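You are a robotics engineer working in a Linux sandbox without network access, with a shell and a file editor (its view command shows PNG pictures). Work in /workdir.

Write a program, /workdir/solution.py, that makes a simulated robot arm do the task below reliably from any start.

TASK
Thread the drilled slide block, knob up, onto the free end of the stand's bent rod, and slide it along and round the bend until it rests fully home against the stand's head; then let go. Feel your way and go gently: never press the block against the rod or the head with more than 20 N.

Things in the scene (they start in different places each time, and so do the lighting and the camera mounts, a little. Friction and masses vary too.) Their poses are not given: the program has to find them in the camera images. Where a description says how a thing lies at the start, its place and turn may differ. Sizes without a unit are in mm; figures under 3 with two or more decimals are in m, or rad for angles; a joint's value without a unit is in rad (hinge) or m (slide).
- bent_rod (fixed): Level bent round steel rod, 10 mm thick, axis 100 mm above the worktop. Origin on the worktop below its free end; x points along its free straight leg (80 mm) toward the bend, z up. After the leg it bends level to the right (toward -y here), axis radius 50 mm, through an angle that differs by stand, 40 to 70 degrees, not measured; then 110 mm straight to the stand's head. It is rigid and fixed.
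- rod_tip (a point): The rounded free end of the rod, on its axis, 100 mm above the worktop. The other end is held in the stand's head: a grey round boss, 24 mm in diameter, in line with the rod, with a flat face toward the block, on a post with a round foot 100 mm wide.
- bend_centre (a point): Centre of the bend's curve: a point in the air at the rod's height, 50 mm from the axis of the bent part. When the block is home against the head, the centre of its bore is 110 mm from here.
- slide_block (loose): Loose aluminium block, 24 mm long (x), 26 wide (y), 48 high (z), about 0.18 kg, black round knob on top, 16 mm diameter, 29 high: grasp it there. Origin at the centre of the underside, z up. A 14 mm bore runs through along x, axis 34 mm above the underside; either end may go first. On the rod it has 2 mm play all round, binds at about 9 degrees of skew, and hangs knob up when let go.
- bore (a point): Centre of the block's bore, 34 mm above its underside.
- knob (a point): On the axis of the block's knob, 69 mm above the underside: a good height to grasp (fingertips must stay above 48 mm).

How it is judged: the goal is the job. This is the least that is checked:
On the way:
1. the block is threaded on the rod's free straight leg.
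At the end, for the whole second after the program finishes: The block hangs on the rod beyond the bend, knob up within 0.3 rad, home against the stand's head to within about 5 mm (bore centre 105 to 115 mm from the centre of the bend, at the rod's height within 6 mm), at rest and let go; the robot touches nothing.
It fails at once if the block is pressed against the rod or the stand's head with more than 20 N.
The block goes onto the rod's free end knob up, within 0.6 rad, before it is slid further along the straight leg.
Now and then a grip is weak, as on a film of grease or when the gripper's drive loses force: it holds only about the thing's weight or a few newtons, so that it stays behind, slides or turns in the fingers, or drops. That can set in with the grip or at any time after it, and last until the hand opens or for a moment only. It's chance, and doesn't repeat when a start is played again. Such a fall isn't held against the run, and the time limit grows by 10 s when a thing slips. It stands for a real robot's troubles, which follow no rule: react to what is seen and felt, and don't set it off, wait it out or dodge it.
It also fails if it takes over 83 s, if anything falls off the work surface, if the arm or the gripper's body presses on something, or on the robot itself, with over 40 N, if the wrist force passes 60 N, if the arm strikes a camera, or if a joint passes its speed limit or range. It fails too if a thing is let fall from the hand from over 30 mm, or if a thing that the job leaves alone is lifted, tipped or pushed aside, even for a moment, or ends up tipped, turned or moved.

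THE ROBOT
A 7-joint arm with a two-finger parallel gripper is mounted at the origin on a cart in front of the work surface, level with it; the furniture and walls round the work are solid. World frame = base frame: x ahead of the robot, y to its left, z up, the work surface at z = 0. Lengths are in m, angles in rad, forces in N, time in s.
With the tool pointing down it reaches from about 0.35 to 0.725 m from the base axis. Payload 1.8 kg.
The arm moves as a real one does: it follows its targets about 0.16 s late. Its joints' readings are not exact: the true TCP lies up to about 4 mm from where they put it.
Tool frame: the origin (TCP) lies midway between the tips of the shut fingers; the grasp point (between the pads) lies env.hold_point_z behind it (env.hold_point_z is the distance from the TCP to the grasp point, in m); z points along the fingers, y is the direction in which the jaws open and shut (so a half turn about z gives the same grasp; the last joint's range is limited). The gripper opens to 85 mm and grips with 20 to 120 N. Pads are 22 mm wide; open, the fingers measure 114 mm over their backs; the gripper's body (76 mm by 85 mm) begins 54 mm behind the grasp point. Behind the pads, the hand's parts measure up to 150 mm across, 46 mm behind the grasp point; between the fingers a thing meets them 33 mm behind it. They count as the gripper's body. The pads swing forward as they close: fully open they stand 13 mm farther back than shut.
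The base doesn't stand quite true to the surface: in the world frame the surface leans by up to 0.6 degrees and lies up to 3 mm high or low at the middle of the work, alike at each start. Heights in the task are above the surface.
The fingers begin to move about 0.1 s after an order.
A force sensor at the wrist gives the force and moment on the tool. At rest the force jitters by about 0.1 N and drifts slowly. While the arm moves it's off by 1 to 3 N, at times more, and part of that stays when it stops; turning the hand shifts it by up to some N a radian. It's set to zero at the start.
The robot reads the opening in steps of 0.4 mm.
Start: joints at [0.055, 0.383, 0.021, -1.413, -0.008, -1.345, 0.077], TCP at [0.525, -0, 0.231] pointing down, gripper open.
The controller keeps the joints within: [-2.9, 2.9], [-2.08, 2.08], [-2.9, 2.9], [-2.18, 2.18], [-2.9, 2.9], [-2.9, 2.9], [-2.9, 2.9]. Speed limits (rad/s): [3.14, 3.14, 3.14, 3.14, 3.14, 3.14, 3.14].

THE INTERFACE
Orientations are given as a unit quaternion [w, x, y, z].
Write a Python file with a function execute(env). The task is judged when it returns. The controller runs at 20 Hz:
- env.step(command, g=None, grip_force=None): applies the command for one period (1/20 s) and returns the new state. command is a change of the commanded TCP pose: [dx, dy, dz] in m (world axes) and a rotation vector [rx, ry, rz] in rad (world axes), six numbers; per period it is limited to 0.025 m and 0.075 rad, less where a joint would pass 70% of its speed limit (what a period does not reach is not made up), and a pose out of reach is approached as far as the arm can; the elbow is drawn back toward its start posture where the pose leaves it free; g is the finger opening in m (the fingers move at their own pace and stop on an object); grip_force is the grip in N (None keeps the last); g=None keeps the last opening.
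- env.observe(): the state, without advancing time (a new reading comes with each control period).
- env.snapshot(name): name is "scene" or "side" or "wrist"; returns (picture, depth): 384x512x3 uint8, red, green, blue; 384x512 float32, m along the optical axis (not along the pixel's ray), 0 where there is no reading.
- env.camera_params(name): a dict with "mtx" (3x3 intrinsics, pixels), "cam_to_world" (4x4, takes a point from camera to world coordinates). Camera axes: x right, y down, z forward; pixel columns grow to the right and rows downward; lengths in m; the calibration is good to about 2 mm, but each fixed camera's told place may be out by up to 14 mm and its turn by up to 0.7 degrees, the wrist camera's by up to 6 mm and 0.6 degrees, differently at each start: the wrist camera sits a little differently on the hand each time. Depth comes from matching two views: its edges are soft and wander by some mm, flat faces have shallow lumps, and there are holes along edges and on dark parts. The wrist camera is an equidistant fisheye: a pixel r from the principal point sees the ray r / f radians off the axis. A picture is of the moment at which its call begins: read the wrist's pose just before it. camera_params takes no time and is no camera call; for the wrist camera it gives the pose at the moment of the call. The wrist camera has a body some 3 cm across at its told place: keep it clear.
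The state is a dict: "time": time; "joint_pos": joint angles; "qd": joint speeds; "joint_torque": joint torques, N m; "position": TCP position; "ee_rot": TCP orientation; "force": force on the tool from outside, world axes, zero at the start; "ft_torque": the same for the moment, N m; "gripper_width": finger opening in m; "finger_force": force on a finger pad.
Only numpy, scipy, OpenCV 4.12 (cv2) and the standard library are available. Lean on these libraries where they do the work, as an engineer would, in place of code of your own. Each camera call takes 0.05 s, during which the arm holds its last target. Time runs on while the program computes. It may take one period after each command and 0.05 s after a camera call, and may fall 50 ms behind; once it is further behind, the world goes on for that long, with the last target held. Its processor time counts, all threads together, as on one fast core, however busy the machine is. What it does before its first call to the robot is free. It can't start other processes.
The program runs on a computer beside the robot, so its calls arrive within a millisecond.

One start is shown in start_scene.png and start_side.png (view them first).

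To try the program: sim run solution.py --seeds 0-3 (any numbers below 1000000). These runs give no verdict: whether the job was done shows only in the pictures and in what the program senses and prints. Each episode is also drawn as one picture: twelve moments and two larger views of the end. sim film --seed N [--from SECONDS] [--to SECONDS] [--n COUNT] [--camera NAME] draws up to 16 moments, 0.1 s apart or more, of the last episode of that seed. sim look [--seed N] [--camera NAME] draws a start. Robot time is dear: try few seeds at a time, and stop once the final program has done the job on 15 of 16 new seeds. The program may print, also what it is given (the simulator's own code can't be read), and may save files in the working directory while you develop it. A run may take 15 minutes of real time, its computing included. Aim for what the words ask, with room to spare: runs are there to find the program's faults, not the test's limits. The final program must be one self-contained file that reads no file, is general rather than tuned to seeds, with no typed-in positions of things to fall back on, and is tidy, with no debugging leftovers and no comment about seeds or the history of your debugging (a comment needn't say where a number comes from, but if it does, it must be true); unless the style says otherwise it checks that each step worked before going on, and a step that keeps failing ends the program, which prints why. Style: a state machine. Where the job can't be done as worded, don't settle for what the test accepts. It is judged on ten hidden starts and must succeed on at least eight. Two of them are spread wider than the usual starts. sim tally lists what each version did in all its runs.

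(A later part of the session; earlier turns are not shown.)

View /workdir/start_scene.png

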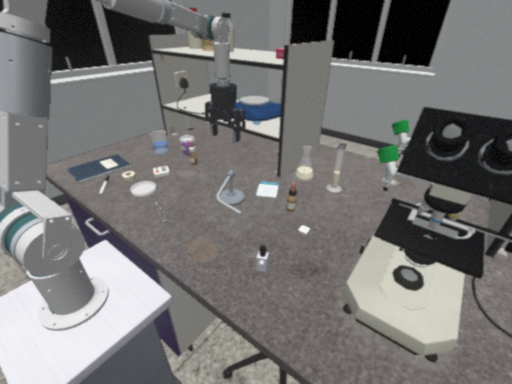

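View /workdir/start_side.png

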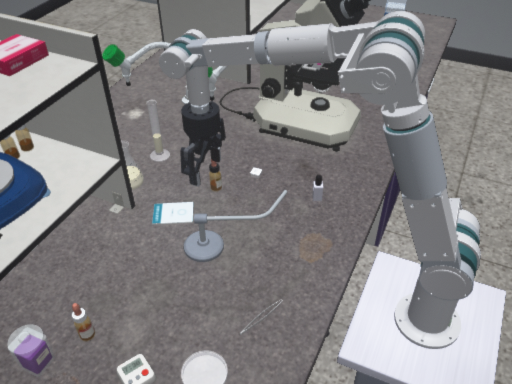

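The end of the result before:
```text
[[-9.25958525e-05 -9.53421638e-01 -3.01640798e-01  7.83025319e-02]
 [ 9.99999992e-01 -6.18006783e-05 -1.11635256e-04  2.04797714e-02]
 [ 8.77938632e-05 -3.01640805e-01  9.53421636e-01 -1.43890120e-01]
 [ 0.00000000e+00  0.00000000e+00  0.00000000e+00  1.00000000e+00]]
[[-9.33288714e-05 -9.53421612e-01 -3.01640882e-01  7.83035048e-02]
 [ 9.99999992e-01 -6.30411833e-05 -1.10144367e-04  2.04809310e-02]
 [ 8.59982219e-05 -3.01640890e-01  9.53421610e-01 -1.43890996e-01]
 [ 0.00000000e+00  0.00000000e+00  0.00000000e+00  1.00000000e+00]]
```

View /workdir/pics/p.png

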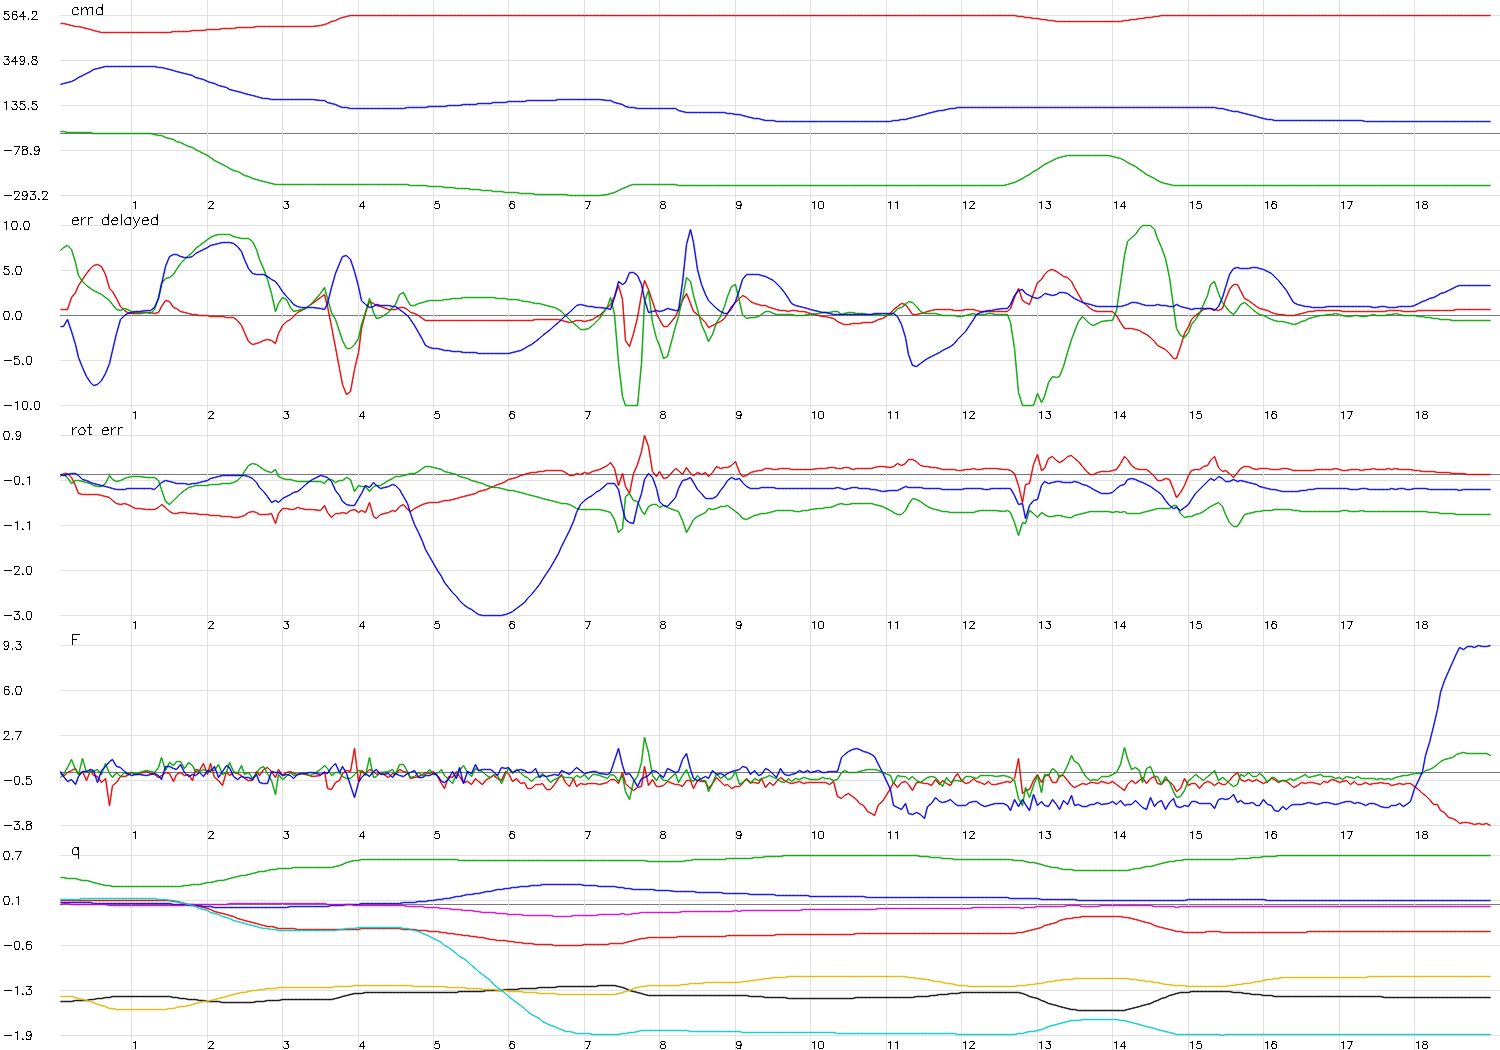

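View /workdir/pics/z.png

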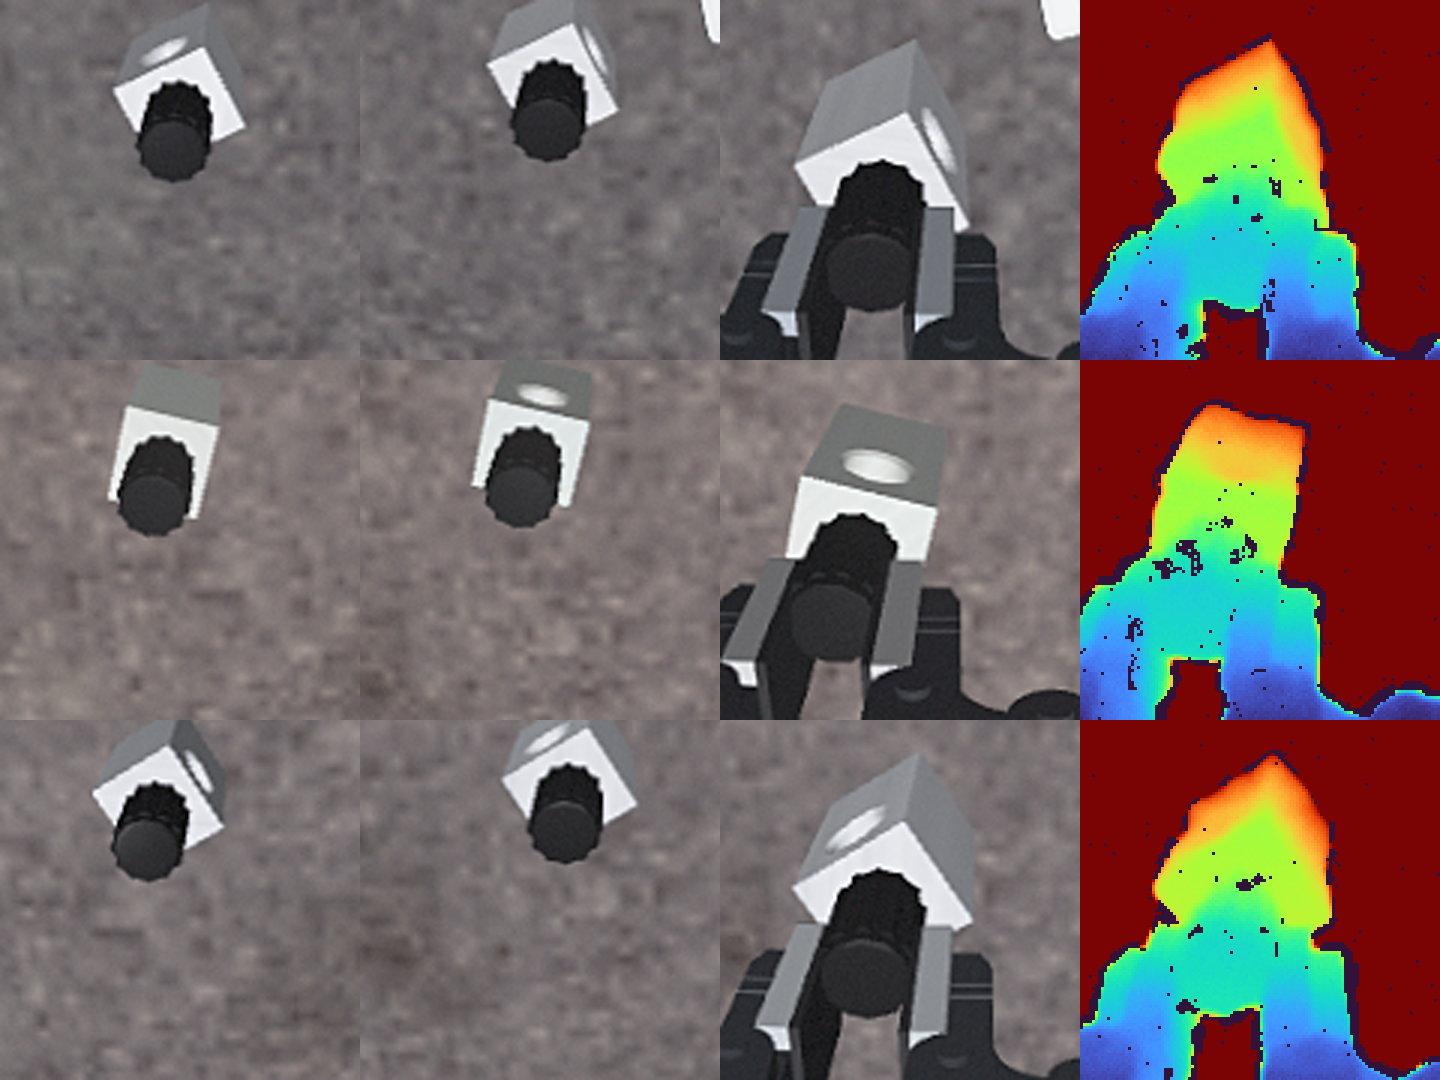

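```bash
cd /workdir; cat > v5.py <<'E'
import pickle,glob,cv2,numpy as np
from scipy.spatial.transform import Rotation as Ro
D=[pickle.load(open(f,'rb')) for f in sorted(glob.glob('data/c_*'))]
pl=[5.9,8.4,4,1,5.7,-2.3,-1.3,1.9];sl=[-4.4,-3.4,-4.1,-1.2,-4.7,-1.1,-4.3,-7.4]
v,u=np.mgrid[:384,:512]
for d,z0,s in zip(D,pl,sl):
    im,dp,p=d['wrist'];K=p['mtx'];T=p['cam_to_world']
    x=(u-K[0,2])/K[0,0];y=(v-K[1,2])/K[1,1];r=np.hypot(x,y)
    P=np.dstack([x*np.tan(r)/r,y*np.tan(r)/r,np.ones_like(r)])*dp[...,None]@T[:3,:3].T+T[:3,3]
    Q=(P-d['st']['position'])@Ro.from_quat(np.roll(d['st']['ee_rot'],-1)).as_matrix()
    ok=cv2.erode((dp>0).astype('uint8'),np.ones((3,3)))>0
    m=ok&(Q[...,2]<.02)&(Q[...,2]>-.045)
    o=[]
    for sg in(1,-1):
        q=Q[m&(sg*Q[...,1]>0)]*1000;o+=[np.percentile(q[:,2],[80,90,97,99.5]).round(1),np.median(q[:,1]).round(1)]
    print(round(z0+s*.025,1),*o)
top=np.zeros((700,600),'float32')
for d in D[:1]:
  for n in('scene','side'):
    im,dp,p=d[n];K=p['mtx'];T=p['cam_to_world']
    P=np.dstack([(u-K[0,2])/K[0,0],(v-K[1,2])/K[1,1],np.ones(u.shape)])*dp[...,None]@T[:3,:3].T+T[:3,3]
    P=P[(dp>0)&(P[...,2]>-.02)&(P[...,2]<.45)];i=((.7-P[:,1])*500).astype(int);j=(P[:,0]*500).astype(int);k=(i>=0)&(i<700)&(j>=0)&(j<600)
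    np.maximum.at(top,(i[k],j[k]),P[k,2]+.03)
c=cv2.applyColorMap(np.clip(cv2.dilate(top,np.ones((2,2)))/.45*255,0,255).astype('uint8'),cv2.COLORMAP_TURBO)
for a in range(0,700,50):cv2.line(c,(0,a),(600,a),(90,90,90));cv2.line(c,(a,0),(a,700),(90,90,90));cv2.putText(c,'%.1f'%(.7-a/500),(0,a),0,.4,(255,)*3);cv2.putText(c,'%.1f'%(a/500),(a,695),0,.4,(255,)*3)
cv2.imwrite('pics/top.png',c)
E
python3 v5.py
```

View /workdir/pics/top.png

```text
5.8 [-26.2 -22.   -9.7  14.7] 48.4 [-26.2 -23.4 -19.3   4.7] -41.6
8.3 [-29.3 -26.1 -21.8  -7.4] 48.8 [-29.3 -24.7 -19.9 -10.6] -39.1
3.9 [-28.2 -25.1 -21.4 -17.1] 43.6 [-26.1 -22.6 -18.3  -1.4] -45.8
1.0 [-26.1 -23.2 -19.7 -12.7] 46.9 [-23.9 -20.3 -13.5   4.8] -41.2
5.6 [-29.5 -26.9 -19.9   4.6] 48.3 [-28.1 -24.4 -19.   -9.5] -40.2
-2.3 [-25.2 -21.7 -17.6  -8.7] 48.6 [-21.4 -16.8 -10.4  -0.1] -40.6
-1.4 [-24.  -20.2 -16.3  -9.9] 46.2 [-21.  -17.1 -12.8  -1. ] -41.6
1.7 [-26.7 -23.3 -15.9   4. ] 45.2 [-25.3 -21.7 -17.7 -11.7] -43.9
```

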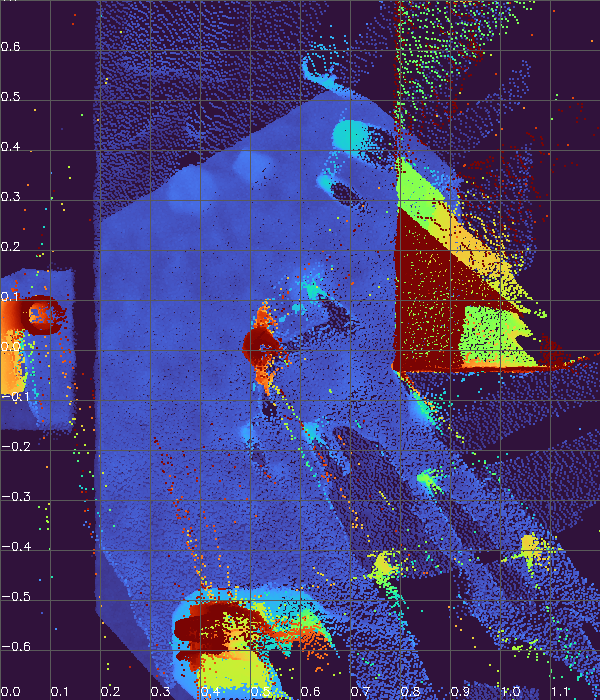

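```bash
cd /workdir; cat > part1.py <<'E'
"""Thread the slide block onto the bent rod and slide it home against the stand's head.

The wrist camera does all the seeing. It sees the held block and the rod in the same picture, so
the errors of the arm and of the camera's mount largely cancel; the wrist force corrects the rest.
The job is a state machine (class Job): each state checks its outcome and names the next state.

A pose is [x, y, z, yaw, pitch, roll]. The hand's frame is the tool frame turned half round its
x axis, so that z is up and all angles are zero when the fingers point down, camera ahead.
"""
from collections import Counter, deque
from dataclasses import dataclass, replace

import cv2
import numpy as np
from scipy.optimize import least_squares
from scipy.spatial.transform import Rotation

# The rod and the block (m).
ROD_HEIGHT, ROD_RADIUS = 0.100, 0.005
FREE_LEG, BEND_RADIUS, LAST_LEG = 0.080, 0.050, 0.110
BLOCK_HALF = np.array([0.012, 0.013, 0.024])
BODY_TOP, KNOB_TOP, KNOB_RADIUS = 0.048, 0.077, 0.008
BORE_HEIGHT, BORE_RADIUS = 0.034, 0.007
PLAY = BORE_RADIUS - ROD_RADIUS

X, Y, Z = np.eye(3)


# ---------------------------------------------------------------- geometry

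def matrix(pose):
    frame = np.eye(4)
    frame[:3, :3] = Rotation.from_euler("ZYX", pose[3:]).as_matrix()
    frame[:3, 3] = pose[:3]
    return frame


def pose_of(frame):
    return np.r_[frame[:3, 3], Rotation.from_matrix(frame[:3, :3]).as_euler("ZYX")]


def level(position, yaw=0.0):
    return matrix(np.r_[position, yaw, 0.0, 0.0])


def to_world(frame, points):
    return points @ frame[:3, :3].T + frame[:3, 3]


def to_local(frame, points):
    return (points - frame[:3, 3]) @ frame[:3, :3]


def wrap(angle):
    return (angle + np.pi) % (2 * np.pi) - np.pi


def unit(vectors):
    return vectors / np.linalg.norm(vectors, axis=-1, keepdims=True)


def thinned(points, count):
    return points[::max(1, len(points) // count)]


def box_distance(points, centre, half):
    """Signed distance of points from a box."""
    excess = np.abs(points - centre) - half
    return np.linalg.norm(np.maximum(excess, 0), axis=-1) + np.minimum(excess.max(axis=-1), 0)


def displacement(block_a, block_b):
    """How far the bore (m) and the attitude (rad) differ between two frames of the block."""
    change = np.linalg.inv(block_a) @ block_b
    bore = BORE_HEIGHT * Z
    return (np.linalg.norm(to_world(change, bore) - bore),
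            Rotation.from_matrix(change[:3, :3]).magnitude())


@dataclass(frozen=True)
class Rod:
    """The rod's axis. A place on it is its arc length s from the tip."""
    x: float
    y: float
    heading: float
    bend: float
    table: tuple = (0.0, 0.0, 0.0)

    @property
    def length(self):
        return FREE_LEG + BEND_RADIUS * self.bend + LAST_LEG

    @property
    def home(self):
        return self.length - BLOCK_HALF[0]

    def at(self, s):
        """Points and headings at s; the straight legs are continued beyond both ends."""
        turned = np.clip((s - FREE_LEG) / BEND_RADIUS, 0, self.bend)
        straight = s - FREE_LEG - BEND_RADIUS * turned
        ahead = FREE_LEG + BEND_RADIUS * np.sin(turned) + straight * np.cos(turned)
        left = BEND_RADIUS * (np.cos(turned) - 1) - straight * np.sin(turned)
        cos, sin = np.cos(self.heading), np.sin(self.heading)
        x, y = self.x + cos * ahead - sin * left, self.y + sin * ahead + cos * left
        z = self.table[0] * x + self.table[1] * y + self.table[2] + ROD_HEIGHT
        return np.stack([x, y, z], axis=-1), self.heading - turned

    def locate(self, points):
        """Arc length and leftward offset of points, seen from above."""
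        local = to_local(level([self.x, self.y, 0], self.heading), points)
        ahead, left = local[..., 0] - FREE_LEG, local[..., 1] + BEND_RADIUS
        turned = np.clip(np.arctan2(ahead, left), 0, self.bend)
        cos, sin = np.cos(turned), np.sin(turned)
        return (FREE_LEG + BEND_RADIUS * turned + ahead * cos - left * sin,
                ahead * sin + left * cos - BEND_RADIUS)

    def block_at(self, s):
        """Frame of the block when its bore is centred on the rod at s."""
        mouths, _ = self.at(s + np.array([-1, 0, 1]) * BLOCK_HALF[0])
        chord = mouths[2] - mouths[0]
        centre = np.average(mouths, axis=0, weights=[1, 2, 1])
        return level(centre - BORE_HEIGHT * Z, np.arctan2(chord[1], chord[0]))

    def nudged(self, change, pivot):
        """The rod shifted by change[:2], turned about pivot by change[2], bent by change[3]."""
        tip = level([0, 0, 0], change[2])[:2, :2] @ (np.array([self.x, self.y]) - pivot[:2])
        x, y = tip + pivot[:2] + change[:2]
        return Rod(x, y, self.heading + change[2], self.bend + change[3], self.table)


# ---------------------------------------------------------------- seeing

def fisheye_rays(intrinsics, shape):
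    """Each pixel's ray, scaled to unit depth."""
    rows, cols = np.indices(shape)
    x = (cols - intrinsics[0, 2]) / intrinsics[0, 0]
    y = (rows - intrinsics[1, 2]) / intrinsics[1, 1]
    angle = np.maximum(np.hypot(x, y), 1e-9)
    scale = np.tan(angle) / angle
    return np.dstack([x * scale, y * scale, np.ones(shape)]).astype(np.float32)


class View:
    """One wrist picture, with its point cloud and each point's height above the table."""

    def __init__(self, image, depth, intrinsics, rays, camera, hand):
        self.intrinsics, self.camera, self.hand = intrinsics, camera, hand
        self.depth = depth
        self.colour = image.astype(np.float32)
        self.grey = cv2.cvtColor(self.colour, cv2.COLOR_RGB2GRAY)
        self.points = cv2.transform(rays * depth[..., None], camera[:3])
        self.table, self.table_grey = self._fit_table()
        self.height = self.points[..., 2] - self.table_z(self.points)
        self.height[depth <= 0] = -1.0

    def _fit_table(self):
        points = self.points[::6, ::6].reshape(-1, 3).astype(float)
        usable = (self.depth[::6, ::6].ravel() > 0) & (np.abs(points[:, 2]) < 0.03)
        points, grey = points[usable], self.grey[::6, ::6].ravel()[usable]
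        if len(points) < 100:
            raise Failure("the wrist camera does not see the table")
        design = np.c_[points[:, :2], np.ones(len(points))]
        plane = np.array([0, 0, np.median(points[:, 2])])
        for band in (0.008, 0.004, 0.0025, 0.002):
            flat = np.abs(design @ plane - points[:, 2]) < band
            plane = np.linalg.lstsq(design[flat], points[flat, 2], rcond=None)[0]
        return tuple(plane), np.median(grey[flat])

    def table_z(self, points):
        return self.table[0] * points[..., 0] + self.table[1] * points[..., 1] + self.table[2]

    @property
    def dark(self):
        return self.grey < 0.55 * self.table_grey

    def project(self, points):
        local = to_local(self.camera, points)
        radius = np.maximum(np.hypot(local[..., 0], local[..., 1]), 1e-9)
        scale = self.intrinsics[0, 0] * np.arctan2(radius, local[..., 2]) / radius
        return local[..., :2] * scale[..., None] + self.intrinsics[:2, 2]

    @staticmethod
    def sample(image, pixels, interpolation=cv2.INTER_LINEAR):
        grid = pixels.reshape(len(pixels), -1, 2).astype(np.float32)
        values = cv2.remap(image, grid, None, interpolation, borderMode=cv2.BORDER_REPLICATE)
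        return values.reshape(pixels.shape[:-1] + image.shape[2:])

    def sees_at_depth(self, points, tolerance):
        """Which points lie in the picture, with the measured depth agreeing there."""
        pixels = self.project(points)
        inside = np.all((pixels > 10) & (pixels < np.array(self.depth.shape[::-1]) - 10), axis=1)
        measured = self.sample(self.depth, pixels, cv2.INTER_NEAREST)
        return inside & (np.abs(measured - to_local(self.camera, points)[:, 2]) < tolerance)

    def normals(self, points, along, across):
        """Picture normals of edges that run 'along', pointing to their 'across' side."""
        pixels = self.project(points)
        tangent = unit(self.project(points + 1e-3 * along) - pixels)
        normal = tangent[:, ::-1] * [1, -1]
        side = np.sum(normal * (self.project(points + 1e-3 * across) - pixels), axis=1)
        return normal * np.where(side < 0, -1, 1)[:, None]

    def slopes(self, image, pixels, normals, offsets):
        """The image's slope across edges, at offsets (pixels) along their normals."""
        tangents = normals[:, ::-1] * [1, -1]
        grid = (pixels[:, None, None] + offsets[:, None, None] * normals[:, None, None]
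                + np.array([-1.5, 0, 1.5])[:, None] * tangents[:, None, None])
        return np.gradient(self.sample(image, grid).mean(axis=2), offsets, axis=1)


def strongest(strength, offsets):
    """Offset and strength of each profile's peak, with a mild preference for the middle."""
    rows = np.arange(len(strength))
    best = np.argmax(strength * (1 - 0.3 * (offsets / offsets[-1]) ** 2), axis=1)
    best = np.clip(best, 1, len(offsets) - 2)
    before, peak, after = (strength[rows, best + k] for k in (-1, 0, 1))
    shift = np.clip(0.5 * (after - before) / np.maximum(2 * peak - before - after, 1e-6), -1, 1)
    return offsets[best] + shift * (offsets[1] - offsets[0]), peak


def robust_fit(residuals, sigma):
    """The change, in the units of its prior spread sigma, that best cancels the residuals."""
    def cost(scaled):
        errors = residuals(scaled * sigma)
        return np.r_[np.sign(errors) * np.sqrt(np.log1p(errors ** 2)), scaled]
    return sigma * least_squares(cost, np.zeros(len(sigma)), method="lm", max_nfev=50,
                                 xtol=1e-3, ftol=1e-3).x


def rod_level_mask(view):
    return (view.height > ROD_HEIGHT - 0.005) & (view.height < ROD_HEIGHT + 0.009)


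def fit_rod_to_cloud(rod, points, start=0.0):
    """Fit the rod from s = start on to the points near it; also the share of it they cover."""
    for band in (0.025, 0.010):
        s, offset = rod.locate(points)
        near = thinned(points[(np.abs(offset) < band) & (s > start) & (s < rod.length - 0.005)], 250)
        if len(near) < 30:
            return rod, 0.0
        pivot = near.mean(axis=0)
        rod = rod.nudged(robust_fit(lambda c: rod.nudged(c, pivot).locate(near)[1] / (0.4 * band),
                                    np.array([0.02, 0.02, 0.3, 0.3])), pivot)
    s, offset = rod.locate(points)
    counts, _ = np.histogram(s[np.abs(offset) < ROD_RADIUS], bins=20, range=(start, rod.length))
    return rod, np.mean(counts > 0)


def find_rod(view):
    """Search the whole picture for the rod; None if it isn't there."""
    mask = rod_level_mask(view)
    count, labels = cv2.connectedComponents(cv2.dilate(mask.astype(np.uint8), np.ones((5, 5))))
    cloud, labels = view.points[mask].astype(float), labels[mask]
    best, best_cover = None, 0.75
    for label in range(1, count):
        points = cloud[labels == label]
        if len(points) < 100 or not 0.10 < np.linalg.norm(np.ptp(points, axis=0)) < 0.40:
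            continue
        end = points.mean(axis=0)
        for _ in range(2):
            end = points[np.argmax(np.linalg.norm(points - end, axis=1))]
            leg = points[np.linalg.norm(points - end, axis=1) < 0.8 * FREE_LEG].mean(axis=0) - end
            guess = Rod(end[0], end[1], np.arctan2(leg[1], leg[0]), np.radians(55), view.table)
            rod, cover = fit_rod_to_cloud(guess, points)
            if cover > best_cover and np.radians(30) < rod.bend < np.radians(80):
                best, best_cover = rod, cover
    return best


def fit_rod_to_edges(view, rod, start, sigma):
    """Refine the rod from s = start on by its two outlines; None if too little of it shows."""
    rod = replace(rod, table=view.table)
    offsets = np.arange(-5, 5.1, 0.5)
    s = np.arange(start, rod.length - 0.008, 0.003)
    if len(s) < 8:
        return None
    axis, heading = rod.at(s)
    sight = unit(view.camera[:3, 3] - axis)
    seen = view.sees_at_depth(axis + ROD_RADIUS * sight, 0.012)
    if seen.sum() < 8:
        return None
    s, axis, heading, sight = s[seen], axis[seen], heading[seen], sight[seen]
    along = np.c_[np.cos(heading), np.sin(heading), np.zeros(len(s))]
    across = unit(np.cross(sight, along))
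    normals = view.normals(axis, along, across)
    outlines = [view.project(axis + side * ROD_RADIUS * across) for side in (-1, 1)]
    strength = sum(np.sqrt(np.linalg.norm(view.slopes(view.colour, pixels, normals, offsets), axis=2))
                   for pixels in outlines)
    found = view.project(axis) + strongest(strength, offsets)[0][:, None] * normals

    def misses(change):
        return np.sum((view.project(rod.nudged(change, axis[0]).at(s)[0]) - found) * normals, axis=1)

    change = robust_fit(lambda c: misses(c) / 0.8, sigma)
    return rod.nudged(change, axis[0]) if np.mean(np.abs(misses(change)) < 1.5) > 0.6 else None


def find_blocks_on_table(view):
    """Rough frames of all that looks like the block, standing or lying, on the table."""
    mask = ((view.height > 0.016) & (view.height < 0.125)).astype(np.uint8)
    mask[cv2.dilate(rod_level_mask(view).astype(np.uint8), np.ones((5, 5))) > 0] = 0
    count, labels, stats, _ = cv2.connectedComponentsWithStats(
        cv2.morphologyEx(mask, cv2.MORPH_OPEN, np.ones((3, 3))))
    dark, blocks = view.dark, []
    for label in np.flatnonzero(stats[1:, cv2.CC_STAT_AREA] > 80) + 1:
        part = labels == label
        points, height, black = view.points[part].astype(float), view.height[part], dark[part]
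        metal = view.colour[part][~black]
        if len(metal) < 30 or np.percentile(np.ptp(metal, axis=1) / metal.max(axis=1), 75) > 0.22:
            continue
        top = np.percentile(height, 97)
        knob, face = black & (height > BODY_TOP + 0.008), ~black & (height > top - 0.005)
        if abs(top - KNOB_TOP) < 0.012 and knob.sum() > 10:
            centre = np.median(points[knob], axis=0)
            beside = view.points[view.height > KNOB_TOP + 0.012][:, :2] - centre[:2]
            slim = np.percentile(np.linalg.norm(points[:, :2] - centre[:2], axis=1), 80) < 0.025
            if slim and np.sum(np.linalg.norm(beside, axis=1) < 0.012) < 10:
                blocks.append(level([*centre[:2], view.table_z(centre)]))
        elif abs(top - 2 * BLOCK_HALF[1]) < 0.006 and face.sum() > 30:
            blocks += lying_block(view, points[face])
    return blocks


def lying_block(view, face):
    """The block's frame (in a list of one or none) if 'face' is its upturned long side."""
    centre, size, angle = cv2.minAreaRect(face[:, :2].astype(np.float32))
    if not (0.036 < max(size) < 0.060 and 0.015 < min(size) < 0.034):
        return []
    angle = np.radians(angle + (0 if size[0] > size[1] else 90))
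    centre = np.r_[centre, np.median(face[:, 2]) - BLOCK_HALF[0]]
    for sign in (1, -1):
        axis = sign * np.array([np.cos(angle), np.sin(angle), 0])
        knob = centre + np.linspace(0.034, 0.048, 5)[:, None] * axis
        if np.median(view.sample(view.grey, view.project(knob))) < 0.55 * view.table_grey:
            frame = np.eye(4)
            frame[:3] = np.c_[Z, np.cross(axis, Z), axis, centre - BLOCK_HALF[2] * axis]
            return [frame]
    return []


def find_block_on_rod(view, rod):
    """Rough frame of the block if it hangs on the rod (the fingers must be above it); else None."""
    knob_top = ROD_HEIGHT - BORE_HEIGHT - PLAY + KNOB_TOP
    points = view.points[view.dark & (np.abs(view.height - knob_top) < 0.007)].astype(float)
    s, offset = rod.locate(points)
    knob = (np.abs(offset) < 0.025) & (s > -0.01) & (s < rod.length)
    if knob.sum() < 40:
        return None
    return rod.block_at(np.median(s[knob])) @ level(-PLAY * Z)


def top_face_outline():
    """Points on the rim of the block's top face, with the rim's directions and outward normals."""
    points, along, outward = [], [], []
    for out, run in ((X, Y), (-X, Y), (Y, X), (-Y, X)):
        for share in np.linspace(-0.85, 0.85, 12):
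            points.append((out + share * run) * BLOCK_HALF + BODY_TOP * Z)
            along.append(run)
            outward.append(out)
    return np.array(points), np.array(along), np.array(outward)


RIM, RIM_ALONG, RIM_OUTWARD = top_face_outline()


def search_top_face(view, block, yaws):
    """The frame near 'block' whose top face stands out brightest from what surrounds it."""
    steps = np.arange(-0.008, 0.0081, 0.001)
    shifts = np.array([[x, y, 0] for x in steps for y in steps])
    best, best_contrast = block, -np.inf
    for yaw in yaws:
        turned = block @ level([0, 0, 0], yaw)
        inner, outer = (view.sample(view.grey, view.project(
            to_world(turned, RIM[::2] + gap * RIM_OUTWARD[::2]) + shifts[:, None]))
            for gap in (-0.0012, 0.0012))
        contrast = np.maximum(inner - np.maximum(outer, 0.8 * view.table_grey), 0).mean(axis=1)
        if contrast.max() > best_contrast:
            best, best_contrast = level(shifts[contrast.argmax()]) @ turned, contrast.max()
    return best


def fit_block(view, block, sigma):
    """Refine the block's frame by the rim of its bright top face and by the depth of its body.

    sigma is the prior spread of the pose, about the top face. Returns the frame and the number
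    of rim points that agree with it."""
    top = level(BODY_TOP * Z)
    start, total, rim = block @ top, np.zeros(6), RIM - BODY_TOP * Z
    corner = np.maximum(view.project(to_world(block, BLOCK_HALF[2] * Z)).astype(int) - 50, 0)
    window = np.s_[corner[1]:corner[1] + 100:2, corner[0]:corner[0] + 100:2]
    whole = cv2.erode((view.depth > 0).astype(np.uint8), np.ones((3, 3)))[window] > 0
    cloud = view.points[window][whole & (view.grey[window] > 0.55 * view.table_grey)].astype(float)
    for reach in (6.0, 2.5):
        frame = start @ matrix(total)
        offsets = np.arange(-reach, reach + 0.1, 0.5)
        points = to_world(frame, rim)
        normals = view.normals(points, RIM_ALONG @ frame[:3, :3].T, RIM_OUTWARD @ frame[:3, :3].T)
        pixels = view.project(points)
        offset, fall = strongest(-view.slopes(view.grey, pixels, normals, offsets), offsets)
        found = pixels + offset[:, None] * normals
        inside = view.sample(view.grey, found - 2 * normals)
        clear = (fall > 0.1 * view.table_grey) & (inside > 1.35 * view.table_grey)
        clear &= view.sample(view.grey, found + 2.5 * normals) > 0.55 * view.table_grey
        if clear.sum() < 6:
            return block, 0
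        local = to_local(frame, cloud)
        off_bore = np.hypot(local[:, 1], local[:, 2] + BODY_TOP - BORE_HEIGHT) > BORE_RADIUS + 0.002
        near = box_distance(local, -BLOCK_HALF[2] * Z, BLOCK_HALF) < reach * 1e-3
        body = thinned(cloud[near & off_bore & (local[:, 2] > 0.006 - BODY_TOP)], 100)

        def misses(pose):
            moved = start @ matrix(pose)
            edges = np.sum((view.project(to_world(moved, rim)) - found) * normals, axis=1)[clear]
            return edges, box_distance(to_local(moved, body), -BLOCK_HALF[2] * Z, BLOCK_HALF)

        def residuals(change):
            edges, depths = misses(total + change)
            return np.r_[edges / 0.5, depths / 0.002]

        total = total + robust_fit(residuals, sigma)
    return start @ matrix(total) @ np.linalg.inv(top), int(np.sum(np.abs(misses(total)[0]) < 0.8))


def bore_evidence(view, block):
    """How plainly a bore shows on the x faces (+) or on the y faces (-) that the camera sees."""
    circle = np.linspace(0, 2 * np.pi, 16, endpoint=False)[:, None]
    evidence = 0.0
    for out, run, sign in ((X, Y, 1), (-X, Y, 1), (Y, X, -1), (-Y, X, -1)):
        centre = out * BLOCK_HALF + BORE_HEIGHT * Z
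        if unit(to_local(block, view.camera[:3, 3]) - centre) @ out < 0.12:
            continue
        ring = np.cos(circle) * run + np.sin(circle) * Z
        hole, face = (view.sample(view.grey, view.project(to_world(block, centre + r * ring)))
                      for r in (0.5 * BORE_RADIUS, 1.45 * BORE_RADIUS))
        evidence += sign * np.mean(np.abs(hole - np.median(face))) / view.table_grey
    return evidence


class Failure(Exception):
    """The job cannot go on."""
E
cat > t1.py <<'E'
import pickle,glob,time
from part1 import *
np.set_printoptions(precision=1,suppress=True,linewidth=200)
def mk(im,dp,p,s):
    H=np.eye(4);H[:3,:3]=(Rotation.from_quat(np.roll(s['ee_rot'],-1))*Rotation.from_euler('x',np.pi)).as_matrix();H[:3,3]=s['position']
    return View(im,dp,p['mtx'],fisheye_rays(p['mtx'],dp.shape),p['cam_to_world'],H)
pp=lambda T:pose_of(T)*np.r_[1e3,1e3,1e3,57.3,57.3,57.3]
pr=lambda r:None if r is None else np.array([r.x*1e3,r.y*1e3,r.heading*57.3,r.bend*57.3])
if __name__=='__main__':
  for f in sorted(glob.glob('data/c_*')):
    d=pickle.load(open(f,'rb'));v=mk(*d['wrist'],d['st']);t=time.time();r=find_rod(v);t1=time.time()
    print(pr(r),r and pr(fit_rod_to_edges(v,r,.008,np.array([.003,.003,.05,.05]))),[pp(b) for b in find_blocks_on_table(v)],round(t1-t,3),round(time.time()-t1,3))
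  for f in sorted(glob.glob('data/e_*')):
    sh,log=pickle.load(open(f,'rb'));V=[mk(*s) for s in sh];print(f)
    r=find_rod(V[0]);print(pr(r),[pp(b) for b in find_blocks_on_table(V[0])])
    for i in(1,2,3,4,5):
        v=V[i];B=find_blocks_on_table(v)
        if not B: print('none');continue
        t=time.time();b=search_top_face(v,B[0],np.radians(np.arange(0,90,6)));t1=time.time()
        e=bore_evidence(v,b)
        if e<0:b=b@level([0,0,0],np.pi/2)
        b2,n=fit_block(v,b,np.array([.003,.003,1e-5,.1,1e-4,1e-4]));t2=time.time()
        b3,n3=fit_block(v,b2,np.array([.003,.003,.003,.1,.1,.1]))
        print(i,len(B),pp(b),round(e,2),pp(b2),n,pp(b3),n3,round(t1-t,3),round(t2-t1,3))
    G=np.linalg.inv(V[5].hand)@b2
    for i in (6,7,8):
        v=V[i];b=search_top_face(v,v.hand@G,[0]);b3,n=fit_block(v,b,np.array([.003,.003,.003,.1,.1,.1]));print(i,pp(G),pp(np.linalg.inv(v.hand)@b3),n)
    r2,c=fit_rod_to_cloud(replace(r,table=v.table),v.points[rod_level_mask(v)].astype(float));print(pr(r2),c)
    for k in range(2):
        r2=r2 and fit_rod_to_edges(v,r2,.008,np.array([.003,.003,.05,.05]));print(pr(r2))
E
OMP_NUM_THREADS=1 python3 t1.py
```

```text
[495.1 -59.7  95.3  66.8] [493.8 -58.5  95.   66.3] [array([ 495.8, -160. ,    3.8,    0. ,    0. ,    0. ])] 0.013 0.011
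[534.7 -69.4  74.2  46.4] [534.3 -68.4  73.9  46.4] [array([ 561.3, -243.6,    4.1,    0. ,    0. ,    0. ])] 0.012 0.009
None None [array([ 505.4, -278.7,    0.9,    0. ,    0. ,    0. ])] 0.021 0.006
[559.5 -35.2  76.5  52.8] [559.7 -34.   76.3  52.3] [array([ 496.8, -318.2,   -0.1,    0. ,    0. ,    0. ])] 0.013 0.011
[489.2 -35.   87.5  42. ] [487.7 -33.7  87.6  42.4] [array([ 532.1, -184.2,    3.3,    0. ,    0. ,    0. ])] 0.013 0.012
None None [array([ 520.3, -304.2,   -4.6,    0. ,    0. ,    0. ])] 0.016 0.007
[566.9  27.7  76.8  53. ] [566.2  28.6  76.4  51.9] [array([ 551.3, -268.5,   -4.4,    0. ,    0. ,    0. ])] 0.01 0.011
[564.1  -7.9  81.3  60. ] [563.7  -7.2  81.8  60.6] [array([ 474.6, -303.6,    0.1,    0. ,    0. ,    0. ])] 0.013 0.01
data/e_1799217915976838299.pkl
[532.6 -67.   73.   45.2] [array([ 560.2, -242.8,    5.1,    0. ,    0. ,    0. ])]
1 1 [ 559.3 -252.     5.8   24.     0.     0. ] 0.0 [ 559.4 -251.6    5.8   24.8    0.     0. ] 42 [ 558.1 -250.3    6.2   24.8    0.9    2.2] 42 0.009 0.005
none
3 1 [ 563.  -251.8    5.9   24.     0.     0. ] 0.0 [ 563.4 -251.8    5.9   25.1    0.    -0. ] 42 [ 561.9 -253.3    6.3   25.     2.5   -0.8] 42 0.009 0.005
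none
none
6 [  4.    1.6 -52.7 -64.6   0.7   0.2] [  4.3  -0.3 -53.6 -64.5   2.2   0.9] 29
7 [  4.    1.6 -52.7 -64.6   0.7   0.2] [  3.8  -0.4 -53.6 -64.5   2.4   0.6] 29
8 [  4.    1.6 -52.7 -64.6   0.7   0.2] [  4.   -0.6 -53.4 -64.4   2.1   0.6] 29
[537.2 -70.8  73.5  45.2] 0.45
[538.3 -69.8  73.9  45.2]
[538.3 -70.1  74.1  45.2]
data/e_1799217916657352818.pkl
[426.4  31.4 107.4  59.7] [array([ 504.3, -277.6,    0.9,    0. ,    0. ,    0. ])]
1 1 [ 502.8 -282.4    1.7   78.     0.     0. ] 0.0 [ 502.8 -282.8    1.7   75.8   -0.     0. ] 41 [ 502.6 -282.5    2.4   75.7   -0.3    0.5] 41 0.009 0.006
none
3 1 [ 500.7 -287.8    1.9   78.     0.     0. ] 0.0 [ 501.1 -287.9    1.9   75.7   -0.    -0. ] 40 [ 500.2 -287.2    2.7   75.6   -0.4    1.2] 40 0.009 0.005
none
none
6 [  4.6   1.5 -56.7 -14.    0.3   0.7] [  4.8   2.3 -55.7 -14.3  -0.1  -0.6] 27
7 [  4.6   1.5 -56.7 -14.    0.3   0.7] [  5.2   3.2 -56.  -14.7  -0.3   0.7] 27
8 [  4.6   1.5 -56.7 -14.    0.3   0.7] [  4.9   3.7 -60.5 -10.4  -0.4   0.9] 28
[420.5  29.5 109.2  59.7] 0.15
None
None
data/e_1799217919035858666.pkl
[558.9 -36.4  76.4  51.5] [array([ 495.8, -316.4,   -0.3,    0. ,    0. ,    0. ])]
1 1 [ 497.  -320.8   -1.    30.     0.     0. ] 0.0 [ 495.8 -320.8   -1.    31.    -0.     0. ] 20 [ 495.6 -320.2   -0.2   31.    -0.1    0.7] 20 0.009 0.007
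none
3 1 [ 504.3 -320.6   -0.9   30.     0.     0. ] 0.0 [ 504.4 -321.6   -0.9   30.9    0.    -0. ] 24 [ 504.4 -322.4   -0.6   30.8    0.5   -0.7] 24 0.009 0.007
none
none
6 [  5.   -0.3 -59.5 -58.8   0.7   0.3] [  4.2  -2.6 -58.5 -58.2   0.6   0.3] 24
7 [  5.   -0.3 -59.5 -58.8   0.7   0.3] [  3.8  -2.9 -58.3 -57.8   0.7  -0.1] 24
8 [  5.   -0.3 -59.5 -58.8   0.7   0.3] [ -1.   -3.3 -59.2 -56.2   2.5  -3.5] 24
[563.3 -40.1  76.   51.5] 0.45
[564.4 -37.6  76.4  51.5]
[564.7 -36.4  76.4  51.5]
```

```bash
cd /workdir; cat > t2.py <<'E'
from t1 import *
out=[]
for f in sorted(glob.glob('data/e_*')):
    sh,log=pickle.load(open(f,'rb'));V=[mk(*s) for s in sh];row=[]
    v=V[3];b=search_top_face(v,find_blocks_on_table(v)[0],np.radians(np.arange(0,90,6)))
    for i in (1,2,3,4):
        v=V[i];b=search_top_face(v,b,[0]);c=v.project(to_world(b,BODY_TOP*Z)).astype(int)
        w=np.s_[c[1]-45:c[1]+45,c[0]-45:c[0]+45]
        im=cv2.resize(v.colour[w][:,:,::-1].astype('uint8'),None,fx=4,fy=4,interpolation=0)
        for p in v.project(to_world(b,RIM)): cv2.circle(im,tuple(((p-c+45+.5)*4).astype(int)),1,(0,0,255),-1)
        row.append(im);print(v.table_grey,np.percentile(v.grey[w],[1,98]),np.percentile(v.height[w],[99,99.9]),bore_evidence(v,b))
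    out.append(np.hstack(row))
    v=V[4];mask = ((view.height > 0.016) & (view.height < 0.125)).astype(np.uint8) if 0 else ((v.height>.016)&(v.height<.125))
    m=mask[w];hh=v.height[w][m];d=v.dark[w][m];me=v.colour[w][m][~d];print(np.percentile(hh,97),np.percentile(np.ptp(me,axis=1)/me.max(1),75),(d&(hh>.056)).sum())
cv2.imwrite('pics/z.png',np.vstack(out))
E
python3 t2.py
```

View /workdir/pics/z.png

```text
108.908 [ 35.5 243.8] [0.1 0.1] 0.0
109.196 [ 22.5 236.3] [0.1 0.1] 0.88630307
108.72301 [ 32.8 238. ] [0.1 0.1] 0.0
109.011 [ 23.9 230.6] [0.1 0.1] 0.721756
0.07695527325697084 0.042168673 534
123.235 [ 54.7 231.6] [0.1 0.1] 0.0
121.637 [ 36.8 229.6] [0.1 0.1] -0.005694793
122.76201 [ 53.4 230.6] [0.1 0.1] 0.0
121.235 [ 36.4 230.9] [0.1 0.1] 0.8753867
0.07746830225128305 0.02739726 577
113.495 [ 39.4 228.1] [0.1 0.1] 0.0
116.4405 [ 19.  231.9] [0.1 0.1] -1.0102005
109.908005 [ 33.8 223.1] [0.1 0.1] 0.0
114.093 [ 24.7 228.4] [0.1 0.1] -0.64449936
0.07747121589138788 0.05479452 565
```

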